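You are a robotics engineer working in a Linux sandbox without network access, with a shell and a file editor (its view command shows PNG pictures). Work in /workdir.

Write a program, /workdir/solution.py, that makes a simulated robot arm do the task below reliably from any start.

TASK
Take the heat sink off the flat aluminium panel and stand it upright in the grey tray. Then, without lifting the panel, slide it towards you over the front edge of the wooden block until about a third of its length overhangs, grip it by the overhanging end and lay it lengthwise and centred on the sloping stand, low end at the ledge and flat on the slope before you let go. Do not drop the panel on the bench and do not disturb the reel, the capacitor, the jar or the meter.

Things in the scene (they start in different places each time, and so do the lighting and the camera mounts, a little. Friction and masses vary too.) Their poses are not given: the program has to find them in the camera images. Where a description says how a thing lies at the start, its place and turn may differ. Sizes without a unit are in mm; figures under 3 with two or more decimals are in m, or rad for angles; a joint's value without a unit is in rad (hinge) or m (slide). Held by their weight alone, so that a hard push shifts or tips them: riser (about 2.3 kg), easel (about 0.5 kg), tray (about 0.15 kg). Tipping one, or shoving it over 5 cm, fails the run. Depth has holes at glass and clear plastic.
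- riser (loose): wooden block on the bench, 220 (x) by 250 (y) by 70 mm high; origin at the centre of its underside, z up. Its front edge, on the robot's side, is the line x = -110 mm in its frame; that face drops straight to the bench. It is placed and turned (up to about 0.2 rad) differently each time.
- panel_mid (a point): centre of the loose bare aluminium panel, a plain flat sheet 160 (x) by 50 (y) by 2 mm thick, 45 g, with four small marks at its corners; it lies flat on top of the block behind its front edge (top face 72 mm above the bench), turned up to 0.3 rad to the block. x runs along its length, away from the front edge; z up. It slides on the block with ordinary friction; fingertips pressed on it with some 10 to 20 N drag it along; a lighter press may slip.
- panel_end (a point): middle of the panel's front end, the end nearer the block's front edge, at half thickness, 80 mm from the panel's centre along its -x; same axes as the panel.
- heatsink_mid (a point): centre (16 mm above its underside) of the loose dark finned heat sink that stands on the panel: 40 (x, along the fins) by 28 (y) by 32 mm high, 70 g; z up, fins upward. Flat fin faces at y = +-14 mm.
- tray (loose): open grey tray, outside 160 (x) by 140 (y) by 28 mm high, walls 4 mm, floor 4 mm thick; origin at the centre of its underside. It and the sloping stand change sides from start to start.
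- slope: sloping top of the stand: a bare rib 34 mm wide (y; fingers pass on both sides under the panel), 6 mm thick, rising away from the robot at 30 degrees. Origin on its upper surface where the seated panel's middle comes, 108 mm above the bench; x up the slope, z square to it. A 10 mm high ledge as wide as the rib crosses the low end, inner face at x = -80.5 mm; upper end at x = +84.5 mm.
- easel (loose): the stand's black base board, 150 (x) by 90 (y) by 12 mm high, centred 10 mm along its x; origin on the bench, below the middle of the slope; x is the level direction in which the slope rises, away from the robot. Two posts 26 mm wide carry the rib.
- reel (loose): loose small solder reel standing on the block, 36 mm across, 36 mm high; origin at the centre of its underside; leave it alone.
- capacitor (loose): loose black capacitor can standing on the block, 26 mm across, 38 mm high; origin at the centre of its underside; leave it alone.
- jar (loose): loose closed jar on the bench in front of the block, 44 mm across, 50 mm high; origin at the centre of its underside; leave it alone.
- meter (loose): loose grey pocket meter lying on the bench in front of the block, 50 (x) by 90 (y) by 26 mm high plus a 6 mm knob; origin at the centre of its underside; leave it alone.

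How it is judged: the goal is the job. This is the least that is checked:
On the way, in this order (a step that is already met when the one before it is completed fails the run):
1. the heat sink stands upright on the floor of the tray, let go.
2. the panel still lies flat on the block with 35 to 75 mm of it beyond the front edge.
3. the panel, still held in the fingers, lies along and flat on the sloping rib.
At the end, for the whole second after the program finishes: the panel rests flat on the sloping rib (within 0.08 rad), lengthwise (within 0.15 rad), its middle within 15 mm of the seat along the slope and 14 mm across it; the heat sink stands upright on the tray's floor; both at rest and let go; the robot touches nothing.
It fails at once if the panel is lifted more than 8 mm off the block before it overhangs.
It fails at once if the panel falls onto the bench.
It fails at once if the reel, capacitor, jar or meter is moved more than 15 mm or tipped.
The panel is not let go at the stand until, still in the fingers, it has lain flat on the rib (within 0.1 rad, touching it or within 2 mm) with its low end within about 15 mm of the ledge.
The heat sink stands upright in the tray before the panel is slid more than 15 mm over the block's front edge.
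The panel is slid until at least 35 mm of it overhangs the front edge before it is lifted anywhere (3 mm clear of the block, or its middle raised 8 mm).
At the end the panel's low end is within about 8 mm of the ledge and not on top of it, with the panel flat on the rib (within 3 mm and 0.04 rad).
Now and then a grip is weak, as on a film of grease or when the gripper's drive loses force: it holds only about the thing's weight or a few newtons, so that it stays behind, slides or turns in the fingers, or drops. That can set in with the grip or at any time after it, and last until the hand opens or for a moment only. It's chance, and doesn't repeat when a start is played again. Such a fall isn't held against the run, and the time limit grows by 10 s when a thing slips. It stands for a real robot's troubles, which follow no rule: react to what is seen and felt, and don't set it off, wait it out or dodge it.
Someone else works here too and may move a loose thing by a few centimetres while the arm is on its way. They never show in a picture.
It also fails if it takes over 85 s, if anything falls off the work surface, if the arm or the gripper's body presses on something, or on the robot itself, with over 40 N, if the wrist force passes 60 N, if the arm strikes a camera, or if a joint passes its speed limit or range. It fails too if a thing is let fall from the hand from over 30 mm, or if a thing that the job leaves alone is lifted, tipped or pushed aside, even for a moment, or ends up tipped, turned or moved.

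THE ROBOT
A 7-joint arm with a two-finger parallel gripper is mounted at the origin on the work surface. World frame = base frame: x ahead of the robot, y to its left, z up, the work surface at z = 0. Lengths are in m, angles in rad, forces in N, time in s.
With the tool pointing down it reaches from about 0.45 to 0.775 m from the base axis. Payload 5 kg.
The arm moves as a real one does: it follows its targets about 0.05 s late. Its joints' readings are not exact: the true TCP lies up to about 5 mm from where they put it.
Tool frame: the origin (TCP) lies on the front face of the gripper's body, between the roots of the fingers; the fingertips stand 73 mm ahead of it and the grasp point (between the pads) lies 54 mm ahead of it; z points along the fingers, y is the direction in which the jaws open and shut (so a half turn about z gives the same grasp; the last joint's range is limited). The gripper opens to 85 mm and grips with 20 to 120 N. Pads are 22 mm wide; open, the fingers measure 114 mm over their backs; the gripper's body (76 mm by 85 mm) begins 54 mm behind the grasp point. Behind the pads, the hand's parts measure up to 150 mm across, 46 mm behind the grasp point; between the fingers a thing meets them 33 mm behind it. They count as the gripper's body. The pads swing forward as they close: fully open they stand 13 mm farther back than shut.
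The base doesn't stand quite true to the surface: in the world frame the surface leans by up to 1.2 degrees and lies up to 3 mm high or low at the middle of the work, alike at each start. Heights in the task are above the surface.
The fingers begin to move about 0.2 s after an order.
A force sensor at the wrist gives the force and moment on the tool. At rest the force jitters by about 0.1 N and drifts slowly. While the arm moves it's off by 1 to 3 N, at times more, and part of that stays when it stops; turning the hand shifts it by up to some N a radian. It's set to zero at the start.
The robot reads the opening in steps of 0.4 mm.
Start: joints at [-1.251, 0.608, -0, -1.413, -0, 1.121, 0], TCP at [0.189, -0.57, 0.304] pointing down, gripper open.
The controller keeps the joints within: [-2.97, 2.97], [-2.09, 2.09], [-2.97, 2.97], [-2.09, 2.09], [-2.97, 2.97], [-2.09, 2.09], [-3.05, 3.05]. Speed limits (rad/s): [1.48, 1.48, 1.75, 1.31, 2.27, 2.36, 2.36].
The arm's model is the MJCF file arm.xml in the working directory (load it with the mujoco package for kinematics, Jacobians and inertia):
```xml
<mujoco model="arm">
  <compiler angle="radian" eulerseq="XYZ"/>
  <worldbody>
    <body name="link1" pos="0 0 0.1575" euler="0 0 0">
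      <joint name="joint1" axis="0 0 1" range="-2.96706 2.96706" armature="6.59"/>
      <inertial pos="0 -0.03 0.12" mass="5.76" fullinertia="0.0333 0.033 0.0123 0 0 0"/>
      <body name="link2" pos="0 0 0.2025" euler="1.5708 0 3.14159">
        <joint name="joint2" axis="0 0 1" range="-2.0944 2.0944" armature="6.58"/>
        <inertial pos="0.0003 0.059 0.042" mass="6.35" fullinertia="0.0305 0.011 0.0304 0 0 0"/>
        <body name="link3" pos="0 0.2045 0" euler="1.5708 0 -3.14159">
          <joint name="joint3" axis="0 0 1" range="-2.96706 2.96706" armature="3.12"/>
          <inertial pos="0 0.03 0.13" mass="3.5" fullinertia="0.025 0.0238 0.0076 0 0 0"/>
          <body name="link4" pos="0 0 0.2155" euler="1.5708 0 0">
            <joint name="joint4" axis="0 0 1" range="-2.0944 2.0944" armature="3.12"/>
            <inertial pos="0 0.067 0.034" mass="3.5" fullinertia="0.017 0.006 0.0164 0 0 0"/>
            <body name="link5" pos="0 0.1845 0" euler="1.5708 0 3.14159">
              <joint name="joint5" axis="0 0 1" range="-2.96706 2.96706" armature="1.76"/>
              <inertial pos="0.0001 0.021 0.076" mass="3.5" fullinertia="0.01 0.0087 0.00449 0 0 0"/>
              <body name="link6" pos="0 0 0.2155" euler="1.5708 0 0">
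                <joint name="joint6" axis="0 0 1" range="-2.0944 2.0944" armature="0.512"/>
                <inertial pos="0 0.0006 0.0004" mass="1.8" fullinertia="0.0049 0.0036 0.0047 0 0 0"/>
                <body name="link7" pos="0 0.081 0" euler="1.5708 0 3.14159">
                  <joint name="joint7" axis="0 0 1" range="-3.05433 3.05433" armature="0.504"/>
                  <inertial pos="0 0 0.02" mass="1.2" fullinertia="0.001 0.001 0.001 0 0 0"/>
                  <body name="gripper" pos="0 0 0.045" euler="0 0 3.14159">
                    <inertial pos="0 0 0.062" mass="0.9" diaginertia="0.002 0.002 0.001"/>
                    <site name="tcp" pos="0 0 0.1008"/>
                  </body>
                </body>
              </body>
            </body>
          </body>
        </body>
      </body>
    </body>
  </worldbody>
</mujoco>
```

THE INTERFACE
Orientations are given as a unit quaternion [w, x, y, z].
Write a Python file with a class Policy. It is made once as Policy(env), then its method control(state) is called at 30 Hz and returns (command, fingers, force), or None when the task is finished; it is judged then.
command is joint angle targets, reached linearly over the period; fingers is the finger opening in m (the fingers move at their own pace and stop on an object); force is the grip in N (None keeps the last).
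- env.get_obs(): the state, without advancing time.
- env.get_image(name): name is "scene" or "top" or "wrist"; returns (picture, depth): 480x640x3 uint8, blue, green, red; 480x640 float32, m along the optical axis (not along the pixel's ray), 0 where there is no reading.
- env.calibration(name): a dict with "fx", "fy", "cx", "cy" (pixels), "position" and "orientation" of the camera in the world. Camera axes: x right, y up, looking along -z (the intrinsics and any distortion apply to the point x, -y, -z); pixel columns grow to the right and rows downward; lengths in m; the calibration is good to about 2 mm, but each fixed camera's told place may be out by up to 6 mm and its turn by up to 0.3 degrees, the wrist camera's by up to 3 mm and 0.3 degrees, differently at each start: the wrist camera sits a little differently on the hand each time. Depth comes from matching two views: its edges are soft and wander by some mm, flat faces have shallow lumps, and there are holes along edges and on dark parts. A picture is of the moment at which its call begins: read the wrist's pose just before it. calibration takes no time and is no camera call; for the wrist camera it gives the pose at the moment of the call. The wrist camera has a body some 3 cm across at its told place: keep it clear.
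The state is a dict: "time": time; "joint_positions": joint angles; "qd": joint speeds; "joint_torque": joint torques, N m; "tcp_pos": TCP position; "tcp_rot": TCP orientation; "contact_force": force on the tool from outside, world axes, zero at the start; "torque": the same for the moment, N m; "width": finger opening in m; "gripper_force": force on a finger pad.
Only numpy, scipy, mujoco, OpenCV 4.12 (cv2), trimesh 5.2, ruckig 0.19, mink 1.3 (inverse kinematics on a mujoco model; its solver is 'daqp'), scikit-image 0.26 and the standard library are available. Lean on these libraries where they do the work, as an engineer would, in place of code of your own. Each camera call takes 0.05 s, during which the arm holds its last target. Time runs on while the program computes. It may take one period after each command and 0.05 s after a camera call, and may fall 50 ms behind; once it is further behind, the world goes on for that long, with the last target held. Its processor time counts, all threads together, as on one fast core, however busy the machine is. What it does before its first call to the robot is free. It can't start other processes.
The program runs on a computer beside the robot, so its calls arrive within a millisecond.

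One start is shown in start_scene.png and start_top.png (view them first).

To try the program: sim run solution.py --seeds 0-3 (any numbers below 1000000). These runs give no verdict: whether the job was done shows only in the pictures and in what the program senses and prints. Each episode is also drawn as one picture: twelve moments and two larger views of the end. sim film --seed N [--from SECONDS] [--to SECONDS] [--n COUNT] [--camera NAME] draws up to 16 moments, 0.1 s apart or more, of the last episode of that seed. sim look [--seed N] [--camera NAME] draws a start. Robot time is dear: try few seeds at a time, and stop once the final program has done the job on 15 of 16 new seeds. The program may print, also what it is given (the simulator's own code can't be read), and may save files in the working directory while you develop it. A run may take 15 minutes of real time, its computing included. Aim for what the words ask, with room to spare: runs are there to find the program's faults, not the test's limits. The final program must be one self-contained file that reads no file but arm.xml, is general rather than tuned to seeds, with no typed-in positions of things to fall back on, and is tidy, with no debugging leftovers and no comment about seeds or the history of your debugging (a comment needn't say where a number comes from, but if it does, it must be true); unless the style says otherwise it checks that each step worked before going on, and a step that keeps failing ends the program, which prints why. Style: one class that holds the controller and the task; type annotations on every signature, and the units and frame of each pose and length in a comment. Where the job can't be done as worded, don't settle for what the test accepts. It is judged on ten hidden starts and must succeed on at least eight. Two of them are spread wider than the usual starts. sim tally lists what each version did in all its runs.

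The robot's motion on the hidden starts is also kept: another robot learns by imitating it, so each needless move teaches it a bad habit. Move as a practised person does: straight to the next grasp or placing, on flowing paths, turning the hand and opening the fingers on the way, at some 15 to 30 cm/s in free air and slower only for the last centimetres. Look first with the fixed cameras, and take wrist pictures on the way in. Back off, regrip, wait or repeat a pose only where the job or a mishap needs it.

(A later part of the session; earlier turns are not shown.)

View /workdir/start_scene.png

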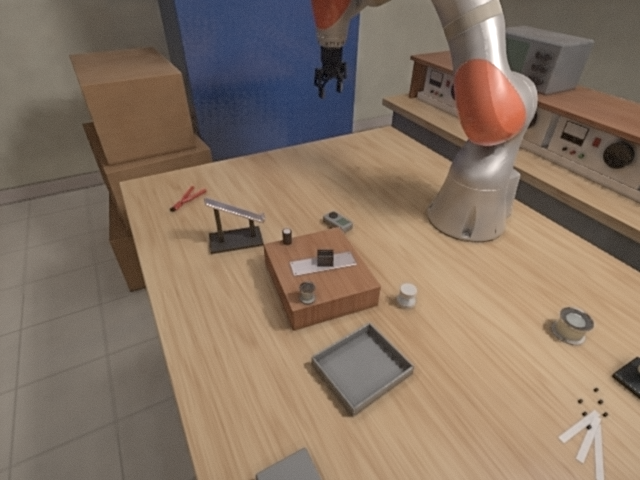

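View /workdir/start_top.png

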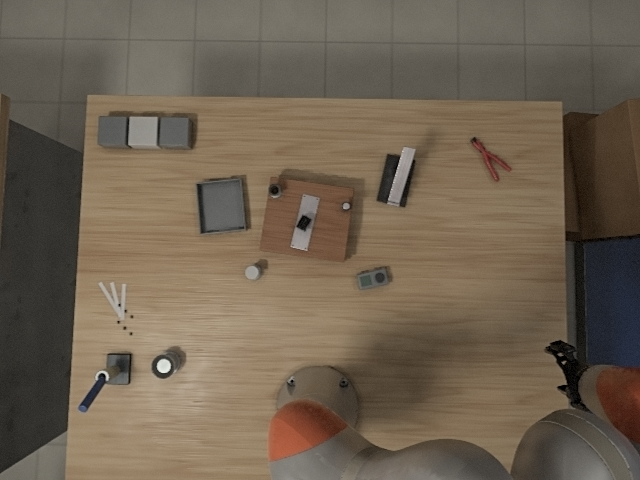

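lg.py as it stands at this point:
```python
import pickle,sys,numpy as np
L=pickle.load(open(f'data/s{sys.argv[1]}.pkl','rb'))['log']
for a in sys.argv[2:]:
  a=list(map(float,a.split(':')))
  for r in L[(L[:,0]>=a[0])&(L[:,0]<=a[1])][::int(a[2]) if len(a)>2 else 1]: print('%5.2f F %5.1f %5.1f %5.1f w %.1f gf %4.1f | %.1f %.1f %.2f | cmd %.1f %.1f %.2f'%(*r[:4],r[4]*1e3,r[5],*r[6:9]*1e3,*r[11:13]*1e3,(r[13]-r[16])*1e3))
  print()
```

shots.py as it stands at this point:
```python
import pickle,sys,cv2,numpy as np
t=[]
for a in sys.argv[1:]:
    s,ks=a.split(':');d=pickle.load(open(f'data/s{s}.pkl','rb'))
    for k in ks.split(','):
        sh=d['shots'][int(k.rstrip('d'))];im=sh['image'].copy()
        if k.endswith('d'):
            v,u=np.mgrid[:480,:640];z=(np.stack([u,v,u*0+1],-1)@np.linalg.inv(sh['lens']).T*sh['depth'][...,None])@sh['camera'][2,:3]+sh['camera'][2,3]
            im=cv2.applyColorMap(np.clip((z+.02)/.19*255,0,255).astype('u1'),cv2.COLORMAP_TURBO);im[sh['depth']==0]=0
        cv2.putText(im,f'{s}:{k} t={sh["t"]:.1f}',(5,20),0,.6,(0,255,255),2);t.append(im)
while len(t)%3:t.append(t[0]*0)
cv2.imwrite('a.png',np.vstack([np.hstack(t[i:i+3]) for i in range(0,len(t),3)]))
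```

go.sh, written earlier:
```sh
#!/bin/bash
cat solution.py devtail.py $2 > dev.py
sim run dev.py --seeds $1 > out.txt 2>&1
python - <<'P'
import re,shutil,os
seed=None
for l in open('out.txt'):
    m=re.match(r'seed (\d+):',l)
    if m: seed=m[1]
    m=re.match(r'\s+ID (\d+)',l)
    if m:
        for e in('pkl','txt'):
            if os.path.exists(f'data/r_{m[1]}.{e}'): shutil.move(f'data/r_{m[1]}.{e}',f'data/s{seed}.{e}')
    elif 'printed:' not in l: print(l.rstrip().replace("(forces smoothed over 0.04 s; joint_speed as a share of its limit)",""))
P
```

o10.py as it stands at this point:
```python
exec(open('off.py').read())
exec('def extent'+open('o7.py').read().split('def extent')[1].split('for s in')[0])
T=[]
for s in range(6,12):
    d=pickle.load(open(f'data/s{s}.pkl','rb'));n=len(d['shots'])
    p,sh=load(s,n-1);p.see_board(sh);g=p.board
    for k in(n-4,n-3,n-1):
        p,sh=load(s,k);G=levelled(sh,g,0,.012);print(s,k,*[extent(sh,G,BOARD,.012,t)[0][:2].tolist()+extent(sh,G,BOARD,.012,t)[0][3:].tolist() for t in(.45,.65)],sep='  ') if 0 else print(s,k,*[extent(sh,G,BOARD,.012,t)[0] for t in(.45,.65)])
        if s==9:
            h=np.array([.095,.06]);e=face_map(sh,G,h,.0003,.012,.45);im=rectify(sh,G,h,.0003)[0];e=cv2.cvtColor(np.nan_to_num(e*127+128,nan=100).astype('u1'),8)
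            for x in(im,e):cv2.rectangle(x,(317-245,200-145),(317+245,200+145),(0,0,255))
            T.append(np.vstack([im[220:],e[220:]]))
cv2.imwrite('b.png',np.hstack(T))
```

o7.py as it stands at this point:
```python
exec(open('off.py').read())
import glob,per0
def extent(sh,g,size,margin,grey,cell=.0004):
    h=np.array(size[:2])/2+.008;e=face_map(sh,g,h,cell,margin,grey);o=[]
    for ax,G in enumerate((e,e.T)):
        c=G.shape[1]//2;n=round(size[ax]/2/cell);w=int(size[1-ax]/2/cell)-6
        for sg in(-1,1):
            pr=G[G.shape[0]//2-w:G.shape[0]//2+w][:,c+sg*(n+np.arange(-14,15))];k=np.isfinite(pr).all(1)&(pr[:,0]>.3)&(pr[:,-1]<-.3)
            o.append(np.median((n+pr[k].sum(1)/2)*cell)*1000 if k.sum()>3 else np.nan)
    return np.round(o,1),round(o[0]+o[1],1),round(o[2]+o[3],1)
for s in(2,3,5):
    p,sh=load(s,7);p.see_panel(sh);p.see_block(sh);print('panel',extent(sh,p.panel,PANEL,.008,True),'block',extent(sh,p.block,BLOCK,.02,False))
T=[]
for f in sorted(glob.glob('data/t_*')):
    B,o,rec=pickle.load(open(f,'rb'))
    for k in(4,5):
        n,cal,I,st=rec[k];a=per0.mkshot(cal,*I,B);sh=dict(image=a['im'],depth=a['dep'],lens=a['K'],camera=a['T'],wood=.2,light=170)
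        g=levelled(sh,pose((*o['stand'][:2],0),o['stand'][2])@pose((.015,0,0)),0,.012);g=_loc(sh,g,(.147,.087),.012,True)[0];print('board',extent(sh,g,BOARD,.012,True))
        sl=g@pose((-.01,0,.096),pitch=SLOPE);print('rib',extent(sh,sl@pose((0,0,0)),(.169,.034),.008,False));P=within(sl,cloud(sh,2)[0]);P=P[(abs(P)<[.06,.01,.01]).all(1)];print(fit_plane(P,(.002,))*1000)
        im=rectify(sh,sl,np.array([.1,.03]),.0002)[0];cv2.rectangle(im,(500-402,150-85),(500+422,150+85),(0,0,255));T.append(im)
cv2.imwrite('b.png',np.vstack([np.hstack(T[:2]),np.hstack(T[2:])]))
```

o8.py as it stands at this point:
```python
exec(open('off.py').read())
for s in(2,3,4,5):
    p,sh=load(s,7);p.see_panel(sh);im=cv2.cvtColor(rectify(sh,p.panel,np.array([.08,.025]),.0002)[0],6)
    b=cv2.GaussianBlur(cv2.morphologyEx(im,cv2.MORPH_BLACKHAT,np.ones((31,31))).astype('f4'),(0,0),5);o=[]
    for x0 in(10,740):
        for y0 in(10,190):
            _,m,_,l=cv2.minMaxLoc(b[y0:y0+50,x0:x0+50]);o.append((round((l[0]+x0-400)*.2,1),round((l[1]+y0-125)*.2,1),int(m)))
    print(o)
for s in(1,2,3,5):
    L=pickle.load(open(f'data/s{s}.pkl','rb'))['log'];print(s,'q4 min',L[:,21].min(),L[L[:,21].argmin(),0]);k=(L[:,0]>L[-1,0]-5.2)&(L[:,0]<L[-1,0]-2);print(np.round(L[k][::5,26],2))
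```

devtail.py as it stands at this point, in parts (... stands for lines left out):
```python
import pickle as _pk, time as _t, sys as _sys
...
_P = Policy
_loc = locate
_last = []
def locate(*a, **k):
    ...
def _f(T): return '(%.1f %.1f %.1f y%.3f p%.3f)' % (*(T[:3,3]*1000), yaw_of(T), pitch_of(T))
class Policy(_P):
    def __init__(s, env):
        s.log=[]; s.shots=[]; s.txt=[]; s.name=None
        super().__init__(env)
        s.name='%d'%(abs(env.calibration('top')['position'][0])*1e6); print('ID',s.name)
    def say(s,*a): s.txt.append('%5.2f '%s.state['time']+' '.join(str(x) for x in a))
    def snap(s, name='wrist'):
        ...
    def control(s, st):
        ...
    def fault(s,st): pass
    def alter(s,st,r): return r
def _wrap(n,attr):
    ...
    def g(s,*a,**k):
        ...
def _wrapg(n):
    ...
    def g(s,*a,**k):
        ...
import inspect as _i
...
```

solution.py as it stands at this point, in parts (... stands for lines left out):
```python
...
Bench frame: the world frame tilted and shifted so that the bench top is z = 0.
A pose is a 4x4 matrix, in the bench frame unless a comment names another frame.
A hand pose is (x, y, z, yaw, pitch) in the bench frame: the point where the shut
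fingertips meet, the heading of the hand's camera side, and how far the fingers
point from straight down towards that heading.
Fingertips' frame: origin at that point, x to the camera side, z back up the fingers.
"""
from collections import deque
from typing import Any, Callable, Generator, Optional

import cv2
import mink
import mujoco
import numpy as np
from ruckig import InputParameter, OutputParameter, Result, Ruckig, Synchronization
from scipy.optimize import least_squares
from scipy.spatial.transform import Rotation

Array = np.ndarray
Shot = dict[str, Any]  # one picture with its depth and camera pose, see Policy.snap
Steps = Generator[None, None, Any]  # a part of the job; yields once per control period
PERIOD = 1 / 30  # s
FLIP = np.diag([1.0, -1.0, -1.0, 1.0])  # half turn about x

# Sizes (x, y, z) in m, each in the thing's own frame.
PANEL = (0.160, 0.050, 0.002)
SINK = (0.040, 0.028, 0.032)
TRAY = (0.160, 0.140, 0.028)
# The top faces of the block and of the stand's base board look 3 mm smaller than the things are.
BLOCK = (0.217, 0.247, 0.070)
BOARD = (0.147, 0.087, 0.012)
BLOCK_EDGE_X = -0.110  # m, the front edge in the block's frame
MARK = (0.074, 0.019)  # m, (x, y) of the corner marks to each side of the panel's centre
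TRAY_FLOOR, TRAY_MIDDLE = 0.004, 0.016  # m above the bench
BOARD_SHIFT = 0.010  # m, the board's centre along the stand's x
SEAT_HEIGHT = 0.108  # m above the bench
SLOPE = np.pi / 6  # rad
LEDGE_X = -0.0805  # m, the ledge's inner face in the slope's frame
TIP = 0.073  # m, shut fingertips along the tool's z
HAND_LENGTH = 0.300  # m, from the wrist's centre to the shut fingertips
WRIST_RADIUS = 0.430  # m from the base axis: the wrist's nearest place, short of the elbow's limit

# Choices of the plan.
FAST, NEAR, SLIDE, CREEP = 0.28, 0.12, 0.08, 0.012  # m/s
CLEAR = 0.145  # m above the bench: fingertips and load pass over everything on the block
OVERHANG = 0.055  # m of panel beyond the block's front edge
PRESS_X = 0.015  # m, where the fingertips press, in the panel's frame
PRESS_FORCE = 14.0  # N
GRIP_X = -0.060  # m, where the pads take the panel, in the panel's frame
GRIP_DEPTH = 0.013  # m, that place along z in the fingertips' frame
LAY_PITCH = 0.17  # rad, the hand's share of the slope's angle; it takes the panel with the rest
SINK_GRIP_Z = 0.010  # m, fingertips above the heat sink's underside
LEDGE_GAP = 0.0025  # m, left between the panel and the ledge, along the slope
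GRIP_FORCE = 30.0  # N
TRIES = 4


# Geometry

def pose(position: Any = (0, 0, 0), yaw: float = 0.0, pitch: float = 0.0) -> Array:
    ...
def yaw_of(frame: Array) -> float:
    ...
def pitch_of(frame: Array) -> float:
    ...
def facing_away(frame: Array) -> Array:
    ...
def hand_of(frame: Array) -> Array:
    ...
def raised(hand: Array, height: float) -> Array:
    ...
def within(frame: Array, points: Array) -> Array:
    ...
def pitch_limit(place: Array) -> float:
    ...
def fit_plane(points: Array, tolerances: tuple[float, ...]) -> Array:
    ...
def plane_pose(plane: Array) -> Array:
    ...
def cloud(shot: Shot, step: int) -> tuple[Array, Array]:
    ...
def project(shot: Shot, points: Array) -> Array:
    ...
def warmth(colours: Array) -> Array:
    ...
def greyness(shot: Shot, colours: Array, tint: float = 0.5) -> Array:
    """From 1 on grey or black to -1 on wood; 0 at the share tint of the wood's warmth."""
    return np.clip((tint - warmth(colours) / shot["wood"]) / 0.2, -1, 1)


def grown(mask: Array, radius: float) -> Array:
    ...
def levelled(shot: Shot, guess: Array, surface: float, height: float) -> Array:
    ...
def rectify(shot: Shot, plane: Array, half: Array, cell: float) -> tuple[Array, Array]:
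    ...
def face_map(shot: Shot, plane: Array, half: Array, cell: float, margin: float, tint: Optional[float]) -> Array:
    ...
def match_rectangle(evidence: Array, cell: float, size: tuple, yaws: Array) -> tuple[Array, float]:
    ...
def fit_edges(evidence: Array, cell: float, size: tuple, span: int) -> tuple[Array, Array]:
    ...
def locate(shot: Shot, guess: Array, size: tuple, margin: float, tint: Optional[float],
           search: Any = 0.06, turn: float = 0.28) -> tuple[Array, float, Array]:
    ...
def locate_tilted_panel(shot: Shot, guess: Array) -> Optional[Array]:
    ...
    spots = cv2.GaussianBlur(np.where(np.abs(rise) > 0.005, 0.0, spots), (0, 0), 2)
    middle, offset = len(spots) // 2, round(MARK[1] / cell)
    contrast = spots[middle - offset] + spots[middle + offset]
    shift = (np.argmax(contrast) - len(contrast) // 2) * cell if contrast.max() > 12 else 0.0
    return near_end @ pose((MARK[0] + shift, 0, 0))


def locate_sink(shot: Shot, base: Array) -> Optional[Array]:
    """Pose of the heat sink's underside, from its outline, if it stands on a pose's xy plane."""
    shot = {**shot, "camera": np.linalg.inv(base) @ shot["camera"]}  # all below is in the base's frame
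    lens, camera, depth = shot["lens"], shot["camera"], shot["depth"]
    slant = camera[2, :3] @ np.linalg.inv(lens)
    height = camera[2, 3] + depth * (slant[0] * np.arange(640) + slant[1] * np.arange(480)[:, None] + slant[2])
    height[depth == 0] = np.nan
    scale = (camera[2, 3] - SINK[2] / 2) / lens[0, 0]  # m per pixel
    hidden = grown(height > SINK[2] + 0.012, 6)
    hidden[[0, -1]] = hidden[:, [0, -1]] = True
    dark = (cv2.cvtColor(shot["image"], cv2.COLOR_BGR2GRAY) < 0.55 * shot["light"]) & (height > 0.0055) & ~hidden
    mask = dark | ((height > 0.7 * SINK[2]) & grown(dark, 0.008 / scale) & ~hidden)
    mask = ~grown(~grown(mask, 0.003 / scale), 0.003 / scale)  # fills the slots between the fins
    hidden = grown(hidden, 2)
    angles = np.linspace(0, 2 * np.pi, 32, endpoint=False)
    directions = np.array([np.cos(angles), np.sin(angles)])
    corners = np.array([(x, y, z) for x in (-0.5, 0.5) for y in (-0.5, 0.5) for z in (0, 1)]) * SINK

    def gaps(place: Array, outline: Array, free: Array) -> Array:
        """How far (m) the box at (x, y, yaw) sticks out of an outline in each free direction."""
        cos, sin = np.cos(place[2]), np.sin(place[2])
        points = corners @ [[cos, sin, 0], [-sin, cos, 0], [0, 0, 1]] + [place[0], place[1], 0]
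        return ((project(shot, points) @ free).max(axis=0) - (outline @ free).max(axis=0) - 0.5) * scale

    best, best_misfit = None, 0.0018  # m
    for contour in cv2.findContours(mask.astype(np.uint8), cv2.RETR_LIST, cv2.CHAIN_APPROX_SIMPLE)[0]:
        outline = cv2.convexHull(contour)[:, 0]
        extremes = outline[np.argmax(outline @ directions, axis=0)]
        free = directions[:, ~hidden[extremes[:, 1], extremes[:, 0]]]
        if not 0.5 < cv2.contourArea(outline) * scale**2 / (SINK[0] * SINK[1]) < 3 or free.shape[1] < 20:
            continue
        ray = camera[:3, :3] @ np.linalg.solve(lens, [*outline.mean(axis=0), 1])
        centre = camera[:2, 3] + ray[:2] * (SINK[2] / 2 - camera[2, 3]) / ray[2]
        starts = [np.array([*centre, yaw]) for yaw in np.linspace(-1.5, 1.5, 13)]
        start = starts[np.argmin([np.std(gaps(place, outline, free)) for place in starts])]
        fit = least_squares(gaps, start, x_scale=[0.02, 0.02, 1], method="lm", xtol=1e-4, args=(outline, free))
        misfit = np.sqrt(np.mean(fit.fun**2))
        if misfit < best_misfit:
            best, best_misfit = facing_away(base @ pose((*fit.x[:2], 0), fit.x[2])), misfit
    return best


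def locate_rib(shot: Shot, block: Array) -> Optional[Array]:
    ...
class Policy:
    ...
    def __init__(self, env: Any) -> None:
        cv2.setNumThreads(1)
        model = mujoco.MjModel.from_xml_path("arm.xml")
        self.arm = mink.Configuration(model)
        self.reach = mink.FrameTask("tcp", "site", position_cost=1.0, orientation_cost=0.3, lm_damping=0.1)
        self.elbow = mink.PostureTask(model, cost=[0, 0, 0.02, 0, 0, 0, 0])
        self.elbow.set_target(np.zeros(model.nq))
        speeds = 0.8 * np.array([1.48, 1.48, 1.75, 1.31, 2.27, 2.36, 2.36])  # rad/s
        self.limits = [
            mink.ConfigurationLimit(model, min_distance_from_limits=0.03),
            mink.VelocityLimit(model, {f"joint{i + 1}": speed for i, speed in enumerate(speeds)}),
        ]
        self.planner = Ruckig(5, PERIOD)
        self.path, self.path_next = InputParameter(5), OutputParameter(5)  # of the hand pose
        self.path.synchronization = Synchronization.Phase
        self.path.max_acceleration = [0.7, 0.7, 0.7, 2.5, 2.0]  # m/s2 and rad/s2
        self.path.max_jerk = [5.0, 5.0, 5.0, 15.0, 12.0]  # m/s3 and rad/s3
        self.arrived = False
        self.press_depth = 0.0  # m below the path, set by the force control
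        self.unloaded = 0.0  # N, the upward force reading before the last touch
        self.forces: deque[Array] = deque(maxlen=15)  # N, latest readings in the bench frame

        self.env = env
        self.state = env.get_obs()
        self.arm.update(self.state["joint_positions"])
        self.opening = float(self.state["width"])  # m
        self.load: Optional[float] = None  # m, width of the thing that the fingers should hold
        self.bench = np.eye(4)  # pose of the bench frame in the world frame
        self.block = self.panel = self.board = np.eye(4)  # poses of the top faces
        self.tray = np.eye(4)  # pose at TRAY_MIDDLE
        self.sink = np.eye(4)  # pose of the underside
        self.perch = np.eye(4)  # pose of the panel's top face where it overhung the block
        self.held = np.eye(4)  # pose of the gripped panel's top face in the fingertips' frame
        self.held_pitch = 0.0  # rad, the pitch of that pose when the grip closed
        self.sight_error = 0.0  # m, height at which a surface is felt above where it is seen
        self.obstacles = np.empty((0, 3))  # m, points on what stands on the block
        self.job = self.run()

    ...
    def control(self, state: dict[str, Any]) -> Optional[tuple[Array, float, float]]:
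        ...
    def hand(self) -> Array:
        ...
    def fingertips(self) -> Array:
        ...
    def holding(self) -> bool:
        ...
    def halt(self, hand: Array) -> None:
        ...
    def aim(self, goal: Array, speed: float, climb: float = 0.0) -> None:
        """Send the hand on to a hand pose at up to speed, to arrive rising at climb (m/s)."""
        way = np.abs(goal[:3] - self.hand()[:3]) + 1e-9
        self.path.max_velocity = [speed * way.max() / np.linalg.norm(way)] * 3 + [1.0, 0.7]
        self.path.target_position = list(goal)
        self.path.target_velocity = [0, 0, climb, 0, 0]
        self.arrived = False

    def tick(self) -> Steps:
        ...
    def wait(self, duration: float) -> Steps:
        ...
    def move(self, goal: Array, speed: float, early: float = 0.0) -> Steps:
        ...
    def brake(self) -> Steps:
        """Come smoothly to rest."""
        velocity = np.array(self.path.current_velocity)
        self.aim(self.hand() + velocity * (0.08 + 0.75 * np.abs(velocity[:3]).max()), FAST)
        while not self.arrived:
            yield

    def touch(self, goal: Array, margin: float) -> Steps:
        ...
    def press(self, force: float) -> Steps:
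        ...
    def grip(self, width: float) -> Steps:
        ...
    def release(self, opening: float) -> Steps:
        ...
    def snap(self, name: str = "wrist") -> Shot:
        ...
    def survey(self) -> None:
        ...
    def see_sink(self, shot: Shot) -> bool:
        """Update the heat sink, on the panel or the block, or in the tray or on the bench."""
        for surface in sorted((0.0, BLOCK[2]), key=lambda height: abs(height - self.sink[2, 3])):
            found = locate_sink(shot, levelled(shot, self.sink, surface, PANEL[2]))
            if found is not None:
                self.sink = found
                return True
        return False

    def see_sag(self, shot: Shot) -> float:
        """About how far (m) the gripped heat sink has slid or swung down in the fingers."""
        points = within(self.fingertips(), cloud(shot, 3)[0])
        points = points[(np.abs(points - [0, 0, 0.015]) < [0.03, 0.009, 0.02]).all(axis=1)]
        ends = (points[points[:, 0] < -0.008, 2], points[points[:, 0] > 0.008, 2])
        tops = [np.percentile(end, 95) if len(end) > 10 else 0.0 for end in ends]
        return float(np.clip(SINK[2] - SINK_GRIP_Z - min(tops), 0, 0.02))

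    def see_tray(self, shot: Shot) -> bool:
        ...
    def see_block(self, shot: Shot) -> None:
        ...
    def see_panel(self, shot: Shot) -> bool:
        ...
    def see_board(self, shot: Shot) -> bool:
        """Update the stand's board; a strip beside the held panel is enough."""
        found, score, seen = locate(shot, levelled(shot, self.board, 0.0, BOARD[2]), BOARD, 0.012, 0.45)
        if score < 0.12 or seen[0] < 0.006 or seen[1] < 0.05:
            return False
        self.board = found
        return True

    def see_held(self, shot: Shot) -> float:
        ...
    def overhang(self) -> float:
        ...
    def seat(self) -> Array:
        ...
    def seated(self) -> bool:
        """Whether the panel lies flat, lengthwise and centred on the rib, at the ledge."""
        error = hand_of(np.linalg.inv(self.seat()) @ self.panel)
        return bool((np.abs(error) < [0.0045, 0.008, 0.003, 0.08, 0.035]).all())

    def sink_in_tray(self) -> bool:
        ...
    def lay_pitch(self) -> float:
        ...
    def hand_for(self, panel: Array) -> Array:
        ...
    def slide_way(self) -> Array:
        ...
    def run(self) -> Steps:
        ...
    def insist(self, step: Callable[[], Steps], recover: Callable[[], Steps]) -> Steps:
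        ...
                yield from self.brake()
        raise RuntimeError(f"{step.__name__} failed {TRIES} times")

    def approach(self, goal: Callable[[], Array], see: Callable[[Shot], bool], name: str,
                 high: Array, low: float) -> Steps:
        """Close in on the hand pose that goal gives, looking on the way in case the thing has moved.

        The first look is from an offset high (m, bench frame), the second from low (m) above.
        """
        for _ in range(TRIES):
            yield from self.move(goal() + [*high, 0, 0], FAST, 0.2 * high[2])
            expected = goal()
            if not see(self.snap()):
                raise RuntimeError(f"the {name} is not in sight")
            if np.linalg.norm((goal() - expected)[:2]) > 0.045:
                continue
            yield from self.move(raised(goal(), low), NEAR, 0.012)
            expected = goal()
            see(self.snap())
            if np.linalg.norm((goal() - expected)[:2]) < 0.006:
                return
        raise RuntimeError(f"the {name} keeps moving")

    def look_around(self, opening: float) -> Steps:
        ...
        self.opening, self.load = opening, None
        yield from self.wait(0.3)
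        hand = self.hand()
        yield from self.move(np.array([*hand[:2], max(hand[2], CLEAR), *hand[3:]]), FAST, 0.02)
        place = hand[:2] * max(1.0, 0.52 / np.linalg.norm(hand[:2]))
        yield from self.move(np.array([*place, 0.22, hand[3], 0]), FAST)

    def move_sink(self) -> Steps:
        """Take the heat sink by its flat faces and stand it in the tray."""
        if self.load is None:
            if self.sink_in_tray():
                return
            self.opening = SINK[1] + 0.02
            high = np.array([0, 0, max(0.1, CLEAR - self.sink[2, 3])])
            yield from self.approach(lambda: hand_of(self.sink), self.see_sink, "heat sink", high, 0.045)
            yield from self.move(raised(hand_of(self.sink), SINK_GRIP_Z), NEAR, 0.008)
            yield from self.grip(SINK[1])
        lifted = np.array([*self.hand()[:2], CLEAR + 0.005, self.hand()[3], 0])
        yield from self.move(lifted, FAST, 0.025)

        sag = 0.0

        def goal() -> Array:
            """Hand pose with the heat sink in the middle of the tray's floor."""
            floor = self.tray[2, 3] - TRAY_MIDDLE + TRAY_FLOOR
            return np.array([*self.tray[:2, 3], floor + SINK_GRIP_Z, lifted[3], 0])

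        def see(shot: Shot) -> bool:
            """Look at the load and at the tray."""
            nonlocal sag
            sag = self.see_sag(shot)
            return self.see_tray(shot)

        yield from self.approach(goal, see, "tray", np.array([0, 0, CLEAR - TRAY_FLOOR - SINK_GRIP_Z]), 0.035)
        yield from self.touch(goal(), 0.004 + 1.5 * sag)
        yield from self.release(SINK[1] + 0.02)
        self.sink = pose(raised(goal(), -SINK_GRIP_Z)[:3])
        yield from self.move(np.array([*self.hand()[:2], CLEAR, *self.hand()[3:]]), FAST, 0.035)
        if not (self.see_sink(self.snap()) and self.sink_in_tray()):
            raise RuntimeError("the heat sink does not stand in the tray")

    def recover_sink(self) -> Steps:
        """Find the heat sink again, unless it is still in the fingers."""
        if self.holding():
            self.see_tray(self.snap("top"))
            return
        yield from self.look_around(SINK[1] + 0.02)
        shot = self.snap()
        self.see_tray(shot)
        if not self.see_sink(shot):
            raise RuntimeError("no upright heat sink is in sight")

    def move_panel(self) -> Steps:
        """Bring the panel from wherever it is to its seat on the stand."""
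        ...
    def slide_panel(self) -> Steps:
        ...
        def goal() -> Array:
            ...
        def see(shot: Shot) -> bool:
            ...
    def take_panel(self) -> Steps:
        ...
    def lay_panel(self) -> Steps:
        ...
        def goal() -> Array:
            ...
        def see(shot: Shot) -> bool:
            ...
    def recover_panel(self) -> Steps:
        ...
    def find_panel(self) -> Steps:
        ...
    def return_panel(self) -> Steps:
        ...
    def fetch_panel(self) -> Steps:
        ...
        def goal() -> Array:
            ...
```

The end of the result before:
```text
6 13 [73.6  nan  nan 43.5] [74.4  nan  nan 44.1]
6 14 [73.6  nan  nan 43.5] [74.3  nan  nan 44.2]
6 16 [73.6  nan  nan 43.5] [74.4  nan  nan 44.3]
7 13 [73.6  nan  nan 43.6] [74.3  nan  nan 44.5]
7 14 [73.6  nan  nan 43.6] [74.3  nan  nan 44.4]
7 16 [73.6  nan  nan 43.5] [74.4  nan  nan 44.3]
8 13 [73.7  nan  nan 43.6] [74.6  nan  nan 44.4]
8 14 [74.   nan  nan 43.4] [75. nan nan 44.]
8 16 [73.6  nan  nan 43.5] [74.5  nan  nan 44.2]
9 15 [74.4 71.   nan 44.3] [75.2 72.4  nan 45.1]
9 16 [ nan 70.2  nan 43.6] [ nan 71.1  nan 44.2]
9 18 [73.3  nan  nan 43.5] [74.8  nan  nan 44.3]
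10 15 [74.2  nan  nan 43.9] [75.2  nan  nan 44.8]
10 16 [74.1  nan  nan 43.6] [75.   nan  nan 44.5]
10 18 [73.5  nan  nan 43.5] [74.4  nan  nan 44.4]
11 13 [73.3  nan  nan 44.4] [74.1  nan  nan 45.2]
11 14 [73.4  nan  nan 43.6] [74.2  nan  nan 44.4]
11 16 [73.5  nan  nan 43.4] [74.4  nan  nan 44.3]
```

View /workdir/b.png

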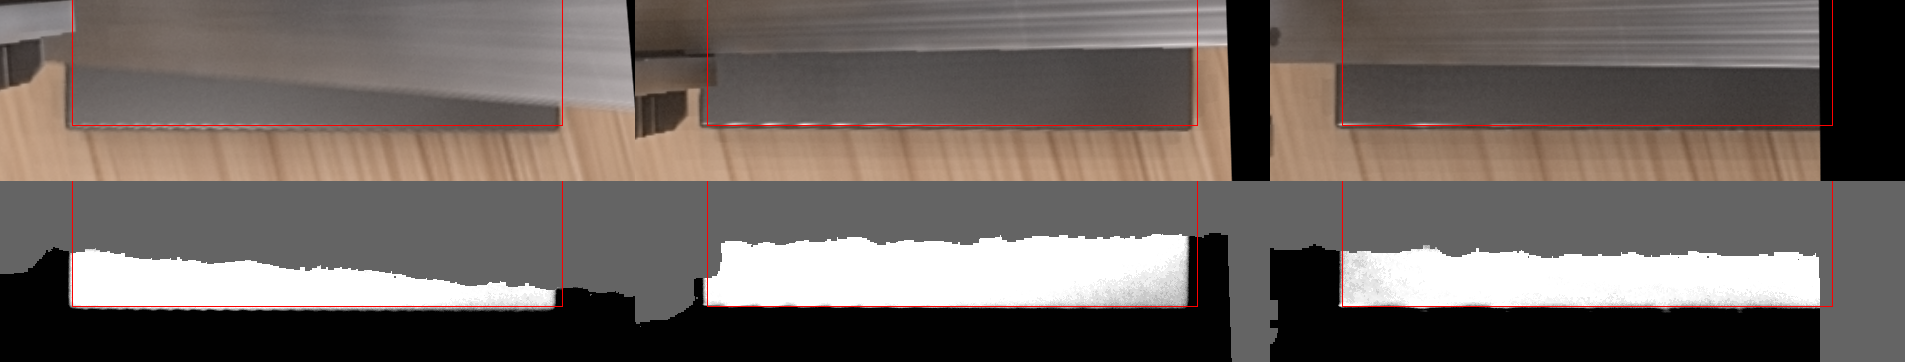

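```bash
cd /workdir; python - <<'E'
s=open('solution.py').read()
def rep(a,b,n=1):
    global s
    assert s.count(a)>=1,a
    s=s.replace(a,b)
rep('''/ shot["wood"]) / 0.2, -1, 1)''','''/ shot["wood"]) / 0.1, -1, 1)''')
rep("0.012, 0.45","0.012, 0.6")
open('solution.py','w').write(s)
E
sed -i 's/for t in(.45,.65)/for t in(.6,)/g' o10.py; python o10.py; sed -i 's/.008,True/.008,.55/;s/.02,False/.02,None/;s/.012,True/.012,.6/g;s/.008,False/.008,None/;s/wood=.2,/wood=.19,/;s/for s in(2,3,5)/for s in(6,7)/' o7.py; python o7.py | grep 'board\|panel'
```

```text
6 13 [73.7  nan  nan 43.4]
6 14 [73.6  nan  nan 43.5]
6 16 [73.7  nan  nan 43.5]
7 13 [73.4  nan  nan 43.7]
7 14 [73.5  nan  nan 43.6]
7 16 [73.6  nan  nan 43.5]
8 13 [73.7  nan  nan 43.6]
8 14 [74.4  nan  nan 43.4]
8 16 [73.6  nan  nan 43.5]
9 15 [73.8 72.6  nan 44.2]
9 16 [ nan 71.9  nan 43.5]
9 18 [73.5  nan  nan 43.4]
10 15 [74.3  nan  nan 44. ]
10 16 [74.1  nan  nan 43.7]
10 18 [73.6  nan  nan 43.6]
11 13 [73.2  nan  nan 44.5]
11 14 [73.3  nan  nan 43.6]
11 16 [73.6  nan  nan 43.5]
panel (array([ nan, 79.8, 25.2, 25.2]), np.float32(nan), np.float32(50.4)) block (array([  nan, 108.4, 123.2, 123.1]), np.float32(nan), np.float32(246.3))
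panel (array([81.2, 80.1, 25.3, 25.3], dtype=float32), np.float32(161.2), np.float32(50.6)) block (array([108.7, 108.8, 123.4, 123.4], dtype=float32), np.float32(217.5), np.float32(246.7))
board (array([74.3, 73.9, 43.6,  nan]), np.float32(148.2), np.float32(nan))
board (array([73.7, 73.8, 43.7, 43.5], dtype=float32), np.float32(147.5), np.float32(87.2))
board (array([74.7, 73.9, 43.5,  nan]), np.float32(148.6), np.float32(nan))
board (array([74. , 74.7, 43.8, 43.6], dtype=float32), np.float32(148.7), np.float32(87.5))
```

```bash
cd /workdir; python - <<'E'
s=open('solution.py').read()
def rep(a,b,n=1):
    global s
    assert s.count(a)>=1,a
    s=s.replace(a,b)
rep("BOARD = (0.147, 0.087, 0.012)","BOARD = (0.148, 0.0875, 0.012)")
rep("look 3 mm smaller","look 2 to 3 mm smaller")
rep("LEDGE_GAP = 0.0025","LEDGE_GAP = 0.003")
rep("[1.0, 0.7]","[1.0, 0.9]");rep("0.7, 2.5, 2.0]","0.7, 2.5, 2.5]");rep("15.0, 12.0]","15.0, 15.0]")
rep("+ 12  # N","+ 15  # N")
rep("FAST, NEAR, SLIDE, CREEP = 0.28, 0.12,","FAST, NEAR, SLIDE, CREEP = 0.28, 0.14,")
rep("high: Array, low: float) -> Steps:","high: Array, low: float, tolerance: float = 0.006) -> Steps:")
rep("the second from low (m) above.\n","the second from low (m) above.\n        The hand backs off if that one moves the goal by more than tolerance (m).\n")
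rep("[:2]) < 0.006:","[:2]) < tolerance:")
rep('''        yield from self.approach(goal, see, "tray", np.array([0, 0, CLEAR - TRAY_FLOOR - SINK_GRIP_Z]), 0.035)''','''        high = np.array([0, 0, CLEAR - TRAY_FLOOR - SINK_GRIP_Z])
        yield from self.approach(goal, see, "tray", high, 0.035, 0.025)''')
rep("[0.0045, 0.008","[0.005, 0.008")
open('solution.py','w').write(s)
E
cat > inj.py <<'E'
_Q=Policy
class Policy(_Q):
    """fault injection: PLAN maps start id -> (load, delay after grip, duration, opening)"""
    t0=None; done=False
    def alter(s,st,r):
        f=PLAN.get(s.name)
        if f is None or s.done: return r
        if s.t0 is None and s.load==f[0]: s.t0=st['time']+f[1]-.2
        if s.t0 is not None and st['time']>=s.t0:
            if st['time']>s.t0+f[2] or r[1]>.03: s.done=True; return r
            return r[0],(f[3] if len(f)<5 else f[3]+f[4]*(st['time']-s.t0)),r[2]
        return r
E
python - <<'E'
import pickle
for s in range(12):
    d=pickle.load(open(f'data/s{s}.pkl','rb'));print(s,'%d'%(d['shots'][0]['camera'][0,3]*1e6))
E
sed -i "s/s.name='%d'%(abs(env.calibration('top')\['position'\]\[0\])\*1e6)/s.name='%d'%(abs(env.calibration('top')['position'][0])*1e6)/" devtail.py
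(cat inj.py; echo "PLAN={'401841':(.028,0,.6,.031),'384196':(.028,.9,.15,.031),'395589':(.05,0,9,.0493),'408613':(.05,1.0,.25,.054)}") > i1.py; ./go.sh 0-3 i1.py | grep -v drawn
```

```text
0 401841
1 384196
2 395589
3 408613
4 385230
5 394207
6 421358
7 381098
8 416175
9 394530
10 420934
11 391088
seed 0: ran (26.71 s, 0.11 s of it while the program computed)
  peaks : {'wrist_N': 19.99, 'joint_speed': 0.39}
    At 4.6 s: the load slipped out of the fingers
seed 1: ran (9.33 s, 0.12 s of it while the program computed)
  peaks : {'wrist_N': 5.28, 'joint_speed': 0.52}
    At 5.5 s: the load slipped out of the fingers
    At 7.1 s: no upright heat sink is in sight
    At 7.5 s: no upright heat sink is in sight
    At 8.0 s: no upright heat sink is in sight
    Stopped at 8.0 s: g failed 4 times
seed 2: ran (20.68 s, 0.1 s of it while the program computed)
  peaks : {'wrist_N': 20.57, 'joint_speed': 0.43}; upsets: ['tray was moved 19 mm at 5.7 s']
seed 3: ran (24.63 s, 0.12 s of it while the program computed)
  peaks : {'wrist_N': 15.27, 'joint_speed': 0.55}; upsets: ['tray was moved 25 mm at 4.4 s']
    At 16.4 s: the load slipped out of the fingers
4 run
```

```bash
cd /workdir; sed -n 3,16p data/s0.txt; sed -n '/<< take_panel/,$p' data/s3.txt | cut -c1-170; python lg.py 2 14.9:15.9:3; python shots.py 1:4,4d 3:12,13,14,15; ls -t pics | head -4
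```

View /workdir/a.png

```text
 2.94 #2 see_sink True (592.7 9.1 70.6 y-0.244 p-0.003) d[-5.3  2.7 -1.4] 12ms  
 3.49 #3 see_sink True (592.0 8.3 70.2 y-0.275 p-0.003) d[-0.8 -0.8 -0.4] 11ms  
 4.38 << grip None w 27.3 gf 30.8 F [-1.2 -0.3  2.9] z 80.3 
 4.64 >> brake
 5.61 << brake None w 0.0 gf 0.0 F [-1.4 -0.2 -0.3] z 119.4 
 5.61 >> recover_sink
 5.61 >> look_around
 6.84 << look_around None w 48.1 gf 0.0 F [-1.5 -0.3  0.4] z 220.0 
 6.84 #4 see_tray False (493.8 424.6 16.0 y-0.301 p0.000) d[0. 0. 0.] sc 0.05 seen [0. 0.] 15ms  
 6.84 #4 see_sink True (591.2 7.8 70.8 y-0.297 p-0.003) d[-0.8 -0.5  0.5] 12ms  
 6.84 << recover_sink None w 48.1 gf 0.0 F [-1.5 -0.3  0.4] z 220.0 
 6.84 >> move_sink
 7.29 #5 see_sink True (591.7 7.9 70.6 y-0.319 p-0.003) d[ 0.5  0.1 -0.2] 12ms  
 7.81 #6 see_sink True (591.1 7.3 70.2 y-0.299 p-0.003) d[-0.7 -0.6 -0.3] 12ms  
19.20 << take_panel None w 48.5 gf 31.3 F [ 0.3 -0.3 -1. ] z 92.3 
19.20 >> lay_panel
20.42 #14 see_held 0.0055 (55.6 -0.3 34.3 y0.005 p0.348) d[-0.   0.1  0. ] sc 0.61 seen [ 39. 151.] 11ms  vs seat (10.3 129.8 52.1 y0.047 p-0.157)
20.97 #15 see_held 0.0055 (55.5 -0.2 34.3 y0.003 p0.348) d[-0.   0.1 -0. ] sc 0.61 seen [ 43. 159.] 11ms  vs seat (29.4 3.7 49.6 y0.009 p-0.035)
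20.97 #15 see_board True (569.7 -343.4 11.1 y-0.188 p-0.005) d[-1.6  8.8 -0.9] sc 0.25 seen [ 35. 146.] 11ms  
21.42 #16 see_held 0.0057 (55.5 -0.2 34.3 y0.001 p0.348) d[-0. -0. -0.] sc 0.62 seen [ 47. 153.] 11ms  vs seat (20.0 -9.5 31.2 y-0.017 p0.003)
21.42 #16 see_board True (569.6 -343.4 11.1 y-0.188 p-0.006) d[-0.1 -0.  -0. ] sc 0.29 seen [ 35. 146.] 15ms  
22.27 << touch None w 48.5 gf 32.2 F [-5.8  2.  14.1] z 66.8 goal 66.9
22.27 #17 see_held 0.005 (55.4 -0.2 34.6 y0.003 p0.349) d[-0.1  0.   0.2] sc 0.65 seen [  0. 160.] 12ms  vs seat (-0.1 -0.1 0.2 y0.002 p0.001)
23.28 #18 see_board True (570.8 -343.7 11.0 y-0.184 p-0.006) d[ 1.3 -0.2 -0. ] sc 0.24 seen [ 15. 145.] 15ms  
23.28 #18 see_panel True (559.2 -342.2 108.6 y-0.191 p0.519) d[-1.9  0.5 -1.6] sc 0.77 seen [  0. 221.] 7ms OH 95.7 vs seat (-3.7 0.1 0.4 y-0.005 p0.001)
23.28 << lay_panel None w 67.1 gf 0.0 F [-0.1  0.1  0.2] z 116.0 
23.28 << move_panel None w 67.1 gf 0.0 F [-0.1  0.1  0.2] z 116.0 
14.92 F  -0.8   0.2  -0.7 w 67.1 gf  0.0 | 453.1 7.4 61.85 | cmd 453.1 7.2 61.73
15.02 F  -0.1   0.4  -0.2 w 58.7 gf  0.0 | 453.0 7.2 61.70 | cmd 453.1 7.2 61.73
15.12 F  -0.5   0.5   1.4 w 48.5 gf 31.7 | 453.1 7.2 61.75 | cmd 453.1 7.2 61.73
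15.22 F  -0.3   0.3   1.3 w 48.5 gf 31.7 | 453.1 7.2 61.76 | cmd 453.1 7.2 61.98
15.32 F  -0.0   0.6  -1.3 w 48.5 gf 31.5 | 453.1 7.2 62.39 | cmd 453.1 7.2 65.57
15.42 F   0.8   0.3  -2.3 w 49.3 gf 15.4 | 453.0 7.3 67.16 | cmd 453.1 7.2 75.83
15.52 F   0.1   0.1  -1.8 w 49.3 gf 13.8 | 453.0 7.3 78.70 | cmd 453.1 7.2 91.52
15.62 F   0.1  -0.6   0.1 w 49.3 gf 13.8 | 453.0 7.2 94.93 | cmd 453.0 7.2 108.01
15.77 F   0.8   2.2   0.4 w 49.3 gf 13.8 | 452.8 7.1 110.83 | cmd 451.4 5.3 120.37
15.87 F   0.1   2.6   1.6 w 49.3 gf 13.8 | 450.9 4.1 121.90 | cmd 448.3 -2.7 125.94

film_34_3.png
film_34_2.png
film_34_1.png
film_34_0.png
```

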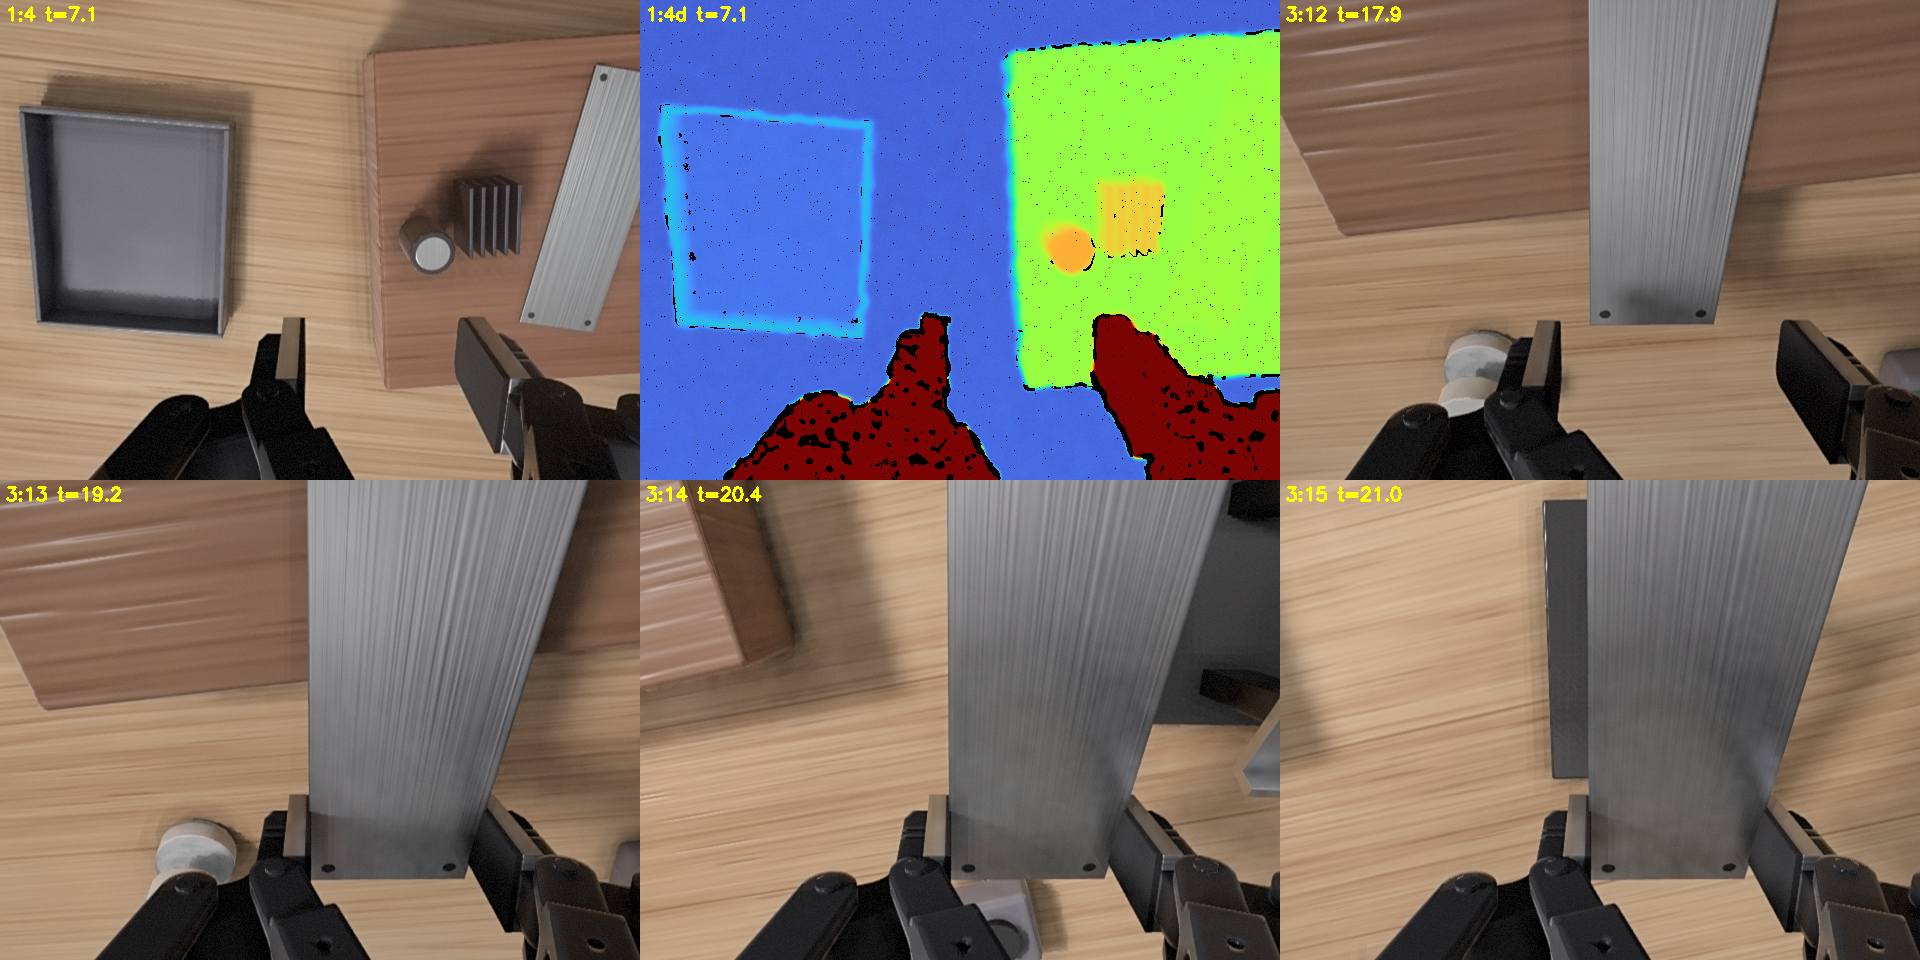

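```bash
cd /workdir; python - <<'E'
s=open('solution.py').read()
def rep(a,b,n=1):
    global s
    assert s.count(a)>=1,a
    s=s.replace(a,b)
rep('''def locate_sink(shot: Shot, base: Array) -> Optional[Array]:
    """Pose of the heat sink's underside, from its outline, if it stands on a pose's xy plane."""''','''def locate_sink(shot: Shot, base: Array, cut: float) -> Optional[Array]:
    """Pose of the heat sink's underside if it stands on a pose's xy plane.

    Fits the outline of the part that is higher than cut (m); a high cut parts it from neighbours.
    """''')
rep("(height > 0.0055)","(height > cut)")
rep("for z in (0, 1)]) * SINK","for z in (cut / SINK[2], 1)]) * SINK")
rep("(SINK[2] / 2 - camera[2, 3])","((cut + SINK[2]) / 2 - camera[2, 3])")
rep('''        for surface in sorted((0.0, BLOCK[2]), key=lambda height: abs(height - self.sink[2, 3])):
            found = locate_sink(shot, levelled(shot, self.sink, surface, PANEL[2]))
''','''        surfaces = sorted((0.0, BLOCK[2]), key=lambda height: abs(height - self.sink[2, 3]))
        for surface, cut in product(surfaces, (0.0055, 0.7 * SINK[2])):
            found = locate_sink(shot, levelled(shot, self.sink, surface, PANEL[2]), cut)
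''')
rep("from typing","from itertools import product\nfrom typing")
rep('''        velocity = np.array(self.path.current_velocity)
        self.aim(self.hand() + velocity * (0.08 + 0.75 * np.abs(velocity[:3]).max()), FAST)
        while not self.arrived:
            yield
''','''        self.aim(self.hand(), FAST)
        self.path.control_interface = ControlInterface.Velocity
        while not self.arrived:
            yield
        self.path.control_interface = ControlInterface.Position
        self.halt(raised(self.hand(), -self.press_depth))
''')
rep("import InputParameter","import ControlInterface, InputParameter")
rep('''    def see_sag(''','''    def sink_grip(self, shot: Shot) -> tuple[float, float]:
        """Turn (rad) and width (m) of a grip on the heat sink with room for the fingers.

        That is by its flat faces, or by its ends if it has fallen next to something.
        """
        points = cloud(shot, 3)[0]
        quarter = -np.copysign(np.pi / 2, yaw_of(self.sink))
        for turn, width in ((0.0, SINK[1]), (quarter, SINK[0])):
            x, y, z = within(self.sink @ pose(yaw=turn), points).T
            blocked = (np.abs(x) < 0.016) & (np.abs(np.abs(y) - width / 2 - 0.018) < 0.01) & (np.abs(z - 0.045) < 0.03)
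            if blocked.sum() < 20:
                return turn, width
        raise RuntimeError("there is no room for the fingers beside the heat sink")

    def see_sag(''')
rep('''            self.opening = SINK[1] + 0.02
            high = np.array([0, 0, max(0.1, CLEAR - self.sink[2, 3])])
            yield from self.approach(lambda: hand_of(self.sink), self.see_sink, "heat sink", high, 0.045)
            yield from self.move(raised(hand_of(self.sink), SINK_GRIP_Z), NEAR, 0.008)
            yield from self.grip(SINK[1])
''','''            yield from self.take_sink()
''')
rep('''    def move_sink(self) -> Steps:
        """Take the heat sink by its flat faces and stand it in the tray."""''','''    def take_sink(self) -> Steps:
        """Grip the heat sink from above."""
        def goal() -> Array:
            """Hand pose with the fingers around the heat sink."""
            return hand_of(self.sink @ pose((0, 0, SINK_GRIP_Z), self.sink_turn))

        self.opening = self.sink_width + 0.02
        high = np.array([0, 0, max(0.09, CLEAR - self.sink[2, 3])])
        yield from self.approach(goal, self.see_sink, "heat sink", high, 0.035)
        yield from self.move(goal(), NEAR, 0.008)
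        yield from self.grip(self.sink_width)

    def move_sink(self) -> Steps:
        """Take the heat sink and stand it in the tray."""''')
rep("self.release(SINK[1] + 0.02)","self.release(self.sink_width + 0.02)")
rep('''            raise RuntimeError("no upright heat sink is in sight")
''','''            raise RuntimeError("no upright heat sink is in sight")
        if not self.sink_in_tray():
            self.sink_turn, self.sink_width = self.sink_grip(shot)
''')
rep("        self.perch = np.eye(4) ","        self.sink_turn, self.sink_width = 0.0, SINK[1]  # rad and m, how it is to be gripped\n        self.perch = np.eye(4) ")
open('solution.py','w').write(s)
E
python - <<'E'
exec(open('off.py').read())
_ls=least_squares
def least_squares(*a,**k):
    r=_ls(*a,**k);o.append((round(float(np.sqrt(np.mean(r.fun**2))*1000),2),round(float(np.mean(r.fun))*1000,2)));return r
o=[];p,sh=load(1,4);p.see_sink(sh);print(p.txt,o,p.sink_grip(sh))
for s in range(6,12):
  for k in(2,3):
    p,sh=load(s,k)
    for cut in(.0055,.0224):
        o=[];r=locate_sink(sh,levelled(sh,p.sink,.07,.002),cut);print(s,k,cut,r is not None and _f(r),o)
E
```

```text
[' 7.12 #4 see_sink False (703.2 -45.8 74.4 y0.117 p-0.006) d[0. 0. 0.] 23ms  '] [(9.05, -8.1), (1.92, 1.8)] (0.0, 0.028)
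6 2 0.0055 (597.3 94.0 71.3 y-0.244 p-0.008) [(4.8, 3.78), (0.33, 0.17), (9.02, 8.49)]
6 2 0.0224 (597.0 94.3 71.3 y-0.235 p-0.008) [(5.46, 4.92), (0.77, 0.63), (9.67, 9.18)]
6 3 0.0055 (597.5 93.1 71.3 y-0.231 p-0.009) [(0.53, 0.45)]
6 3 0.0224 (597.6 93.2 71.3 y-0.229 p-0.009) [(0.57, 0.44)]
7 2 0.0055 (595.9 139.7 67.6 y0.035 p-0.007) [(5.5, 5.0), (0.78, 0.64)]
7 2 0.0224 (596.7 139.2 67.6 y0.034 p-0.007) [(5.25, 4.7), (1.22, 1.2)]
7 3 0.0055 (596.7 138.8 67.8 y0.039 p-0.008) [(4.79, 4.27), (0.5, 0.37)]
7 3 0.0224 (596.7 138.8 67.8 y0.050 p-0.008) [(4.71, 4.13), (0.91, 0.83)]
8 2 0.0055 (671.3 174.6 66.4 y0.247 p-0.006) [(7.69, 7.32), (5.93, 5.55), (1.16, 0.98)]
8 2 0.0224 (670.8 174.0 66.4 y0.220 p-0.006) [(7.89, 7.52), (5.52, 4.97), (1.66, 1.52)]
8 3 0.0055 (671.5 174.4 66.4 y0.226 p-0.006) [(5.62, 5.32), (0.54, 0.46)]
8 3 0.0224 (671.2 174.3 66.4 y0.218 p-0.006) [(5.38, 4.78), (0.68, 0.63)]
9 2 0.0055 (645.1 26.0 74.9 y-0.156 p-0.003) [(5.75, 5.2), (0.89, 0.6), (8.98, 8.5)]
9 2 0.0224 (644.7 26.8 74.9 y-0.126 p-0.003) [(5.57, 4.96), (1.19, 1.13), (9.39, 8.97)]
9 3 0.0055 (644.7 26.4 74.8 y-0.149 p-0.004) [(5.36, 4.87), (0.37, 0.23)]
9 3 0.0224 (644.7 26.8 74.8 y-0.126 p-0.004) [(5.29, 4.71), (0.5, 0.33)]
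10 2 0.0055 (592.4 -34.4 69.3 y-0.502 p-0.004) [(5.19, 4.55), (0.53, 0.45), (8.38, 8.01)]
10 2 0.0224 False [(5.37, 4.81), (2.06, 1.84), (9.05, 8.65)]
10 3 0.0055 (592.1 -35.3 69.4 y-0.526 p-0.005) [(5.22, 4.73), (0.65, 0.41)]
10 3 0.0224 (591.9 -35.0 69.4 y-0.503 p-0.005) [(5.37, 4.83), (0.91, 0.67)]
11 2 0.0055 (599.7 93.7 68.6 y0.245 p-0.002) [(7.96, 7.55), (1.09, 0.76), (6.07, 5.54)]
11 2 0.0224 (599.3 92.9 68.6 y0.221 p-0.002) [(8.26, 7.84), (1.18, 1.12), (5.8, 5.13)]
11 3 0.0055 (599.8 93.2 68.8 y0.200 p-0.003) [(0.51, 0.35), (5.5, 5.08)]
11 3 0.0224 (599.6 93.2 68.8 y0.202 p-0.003) [(0.53, 0.4), (5.55, 4.87)]
```

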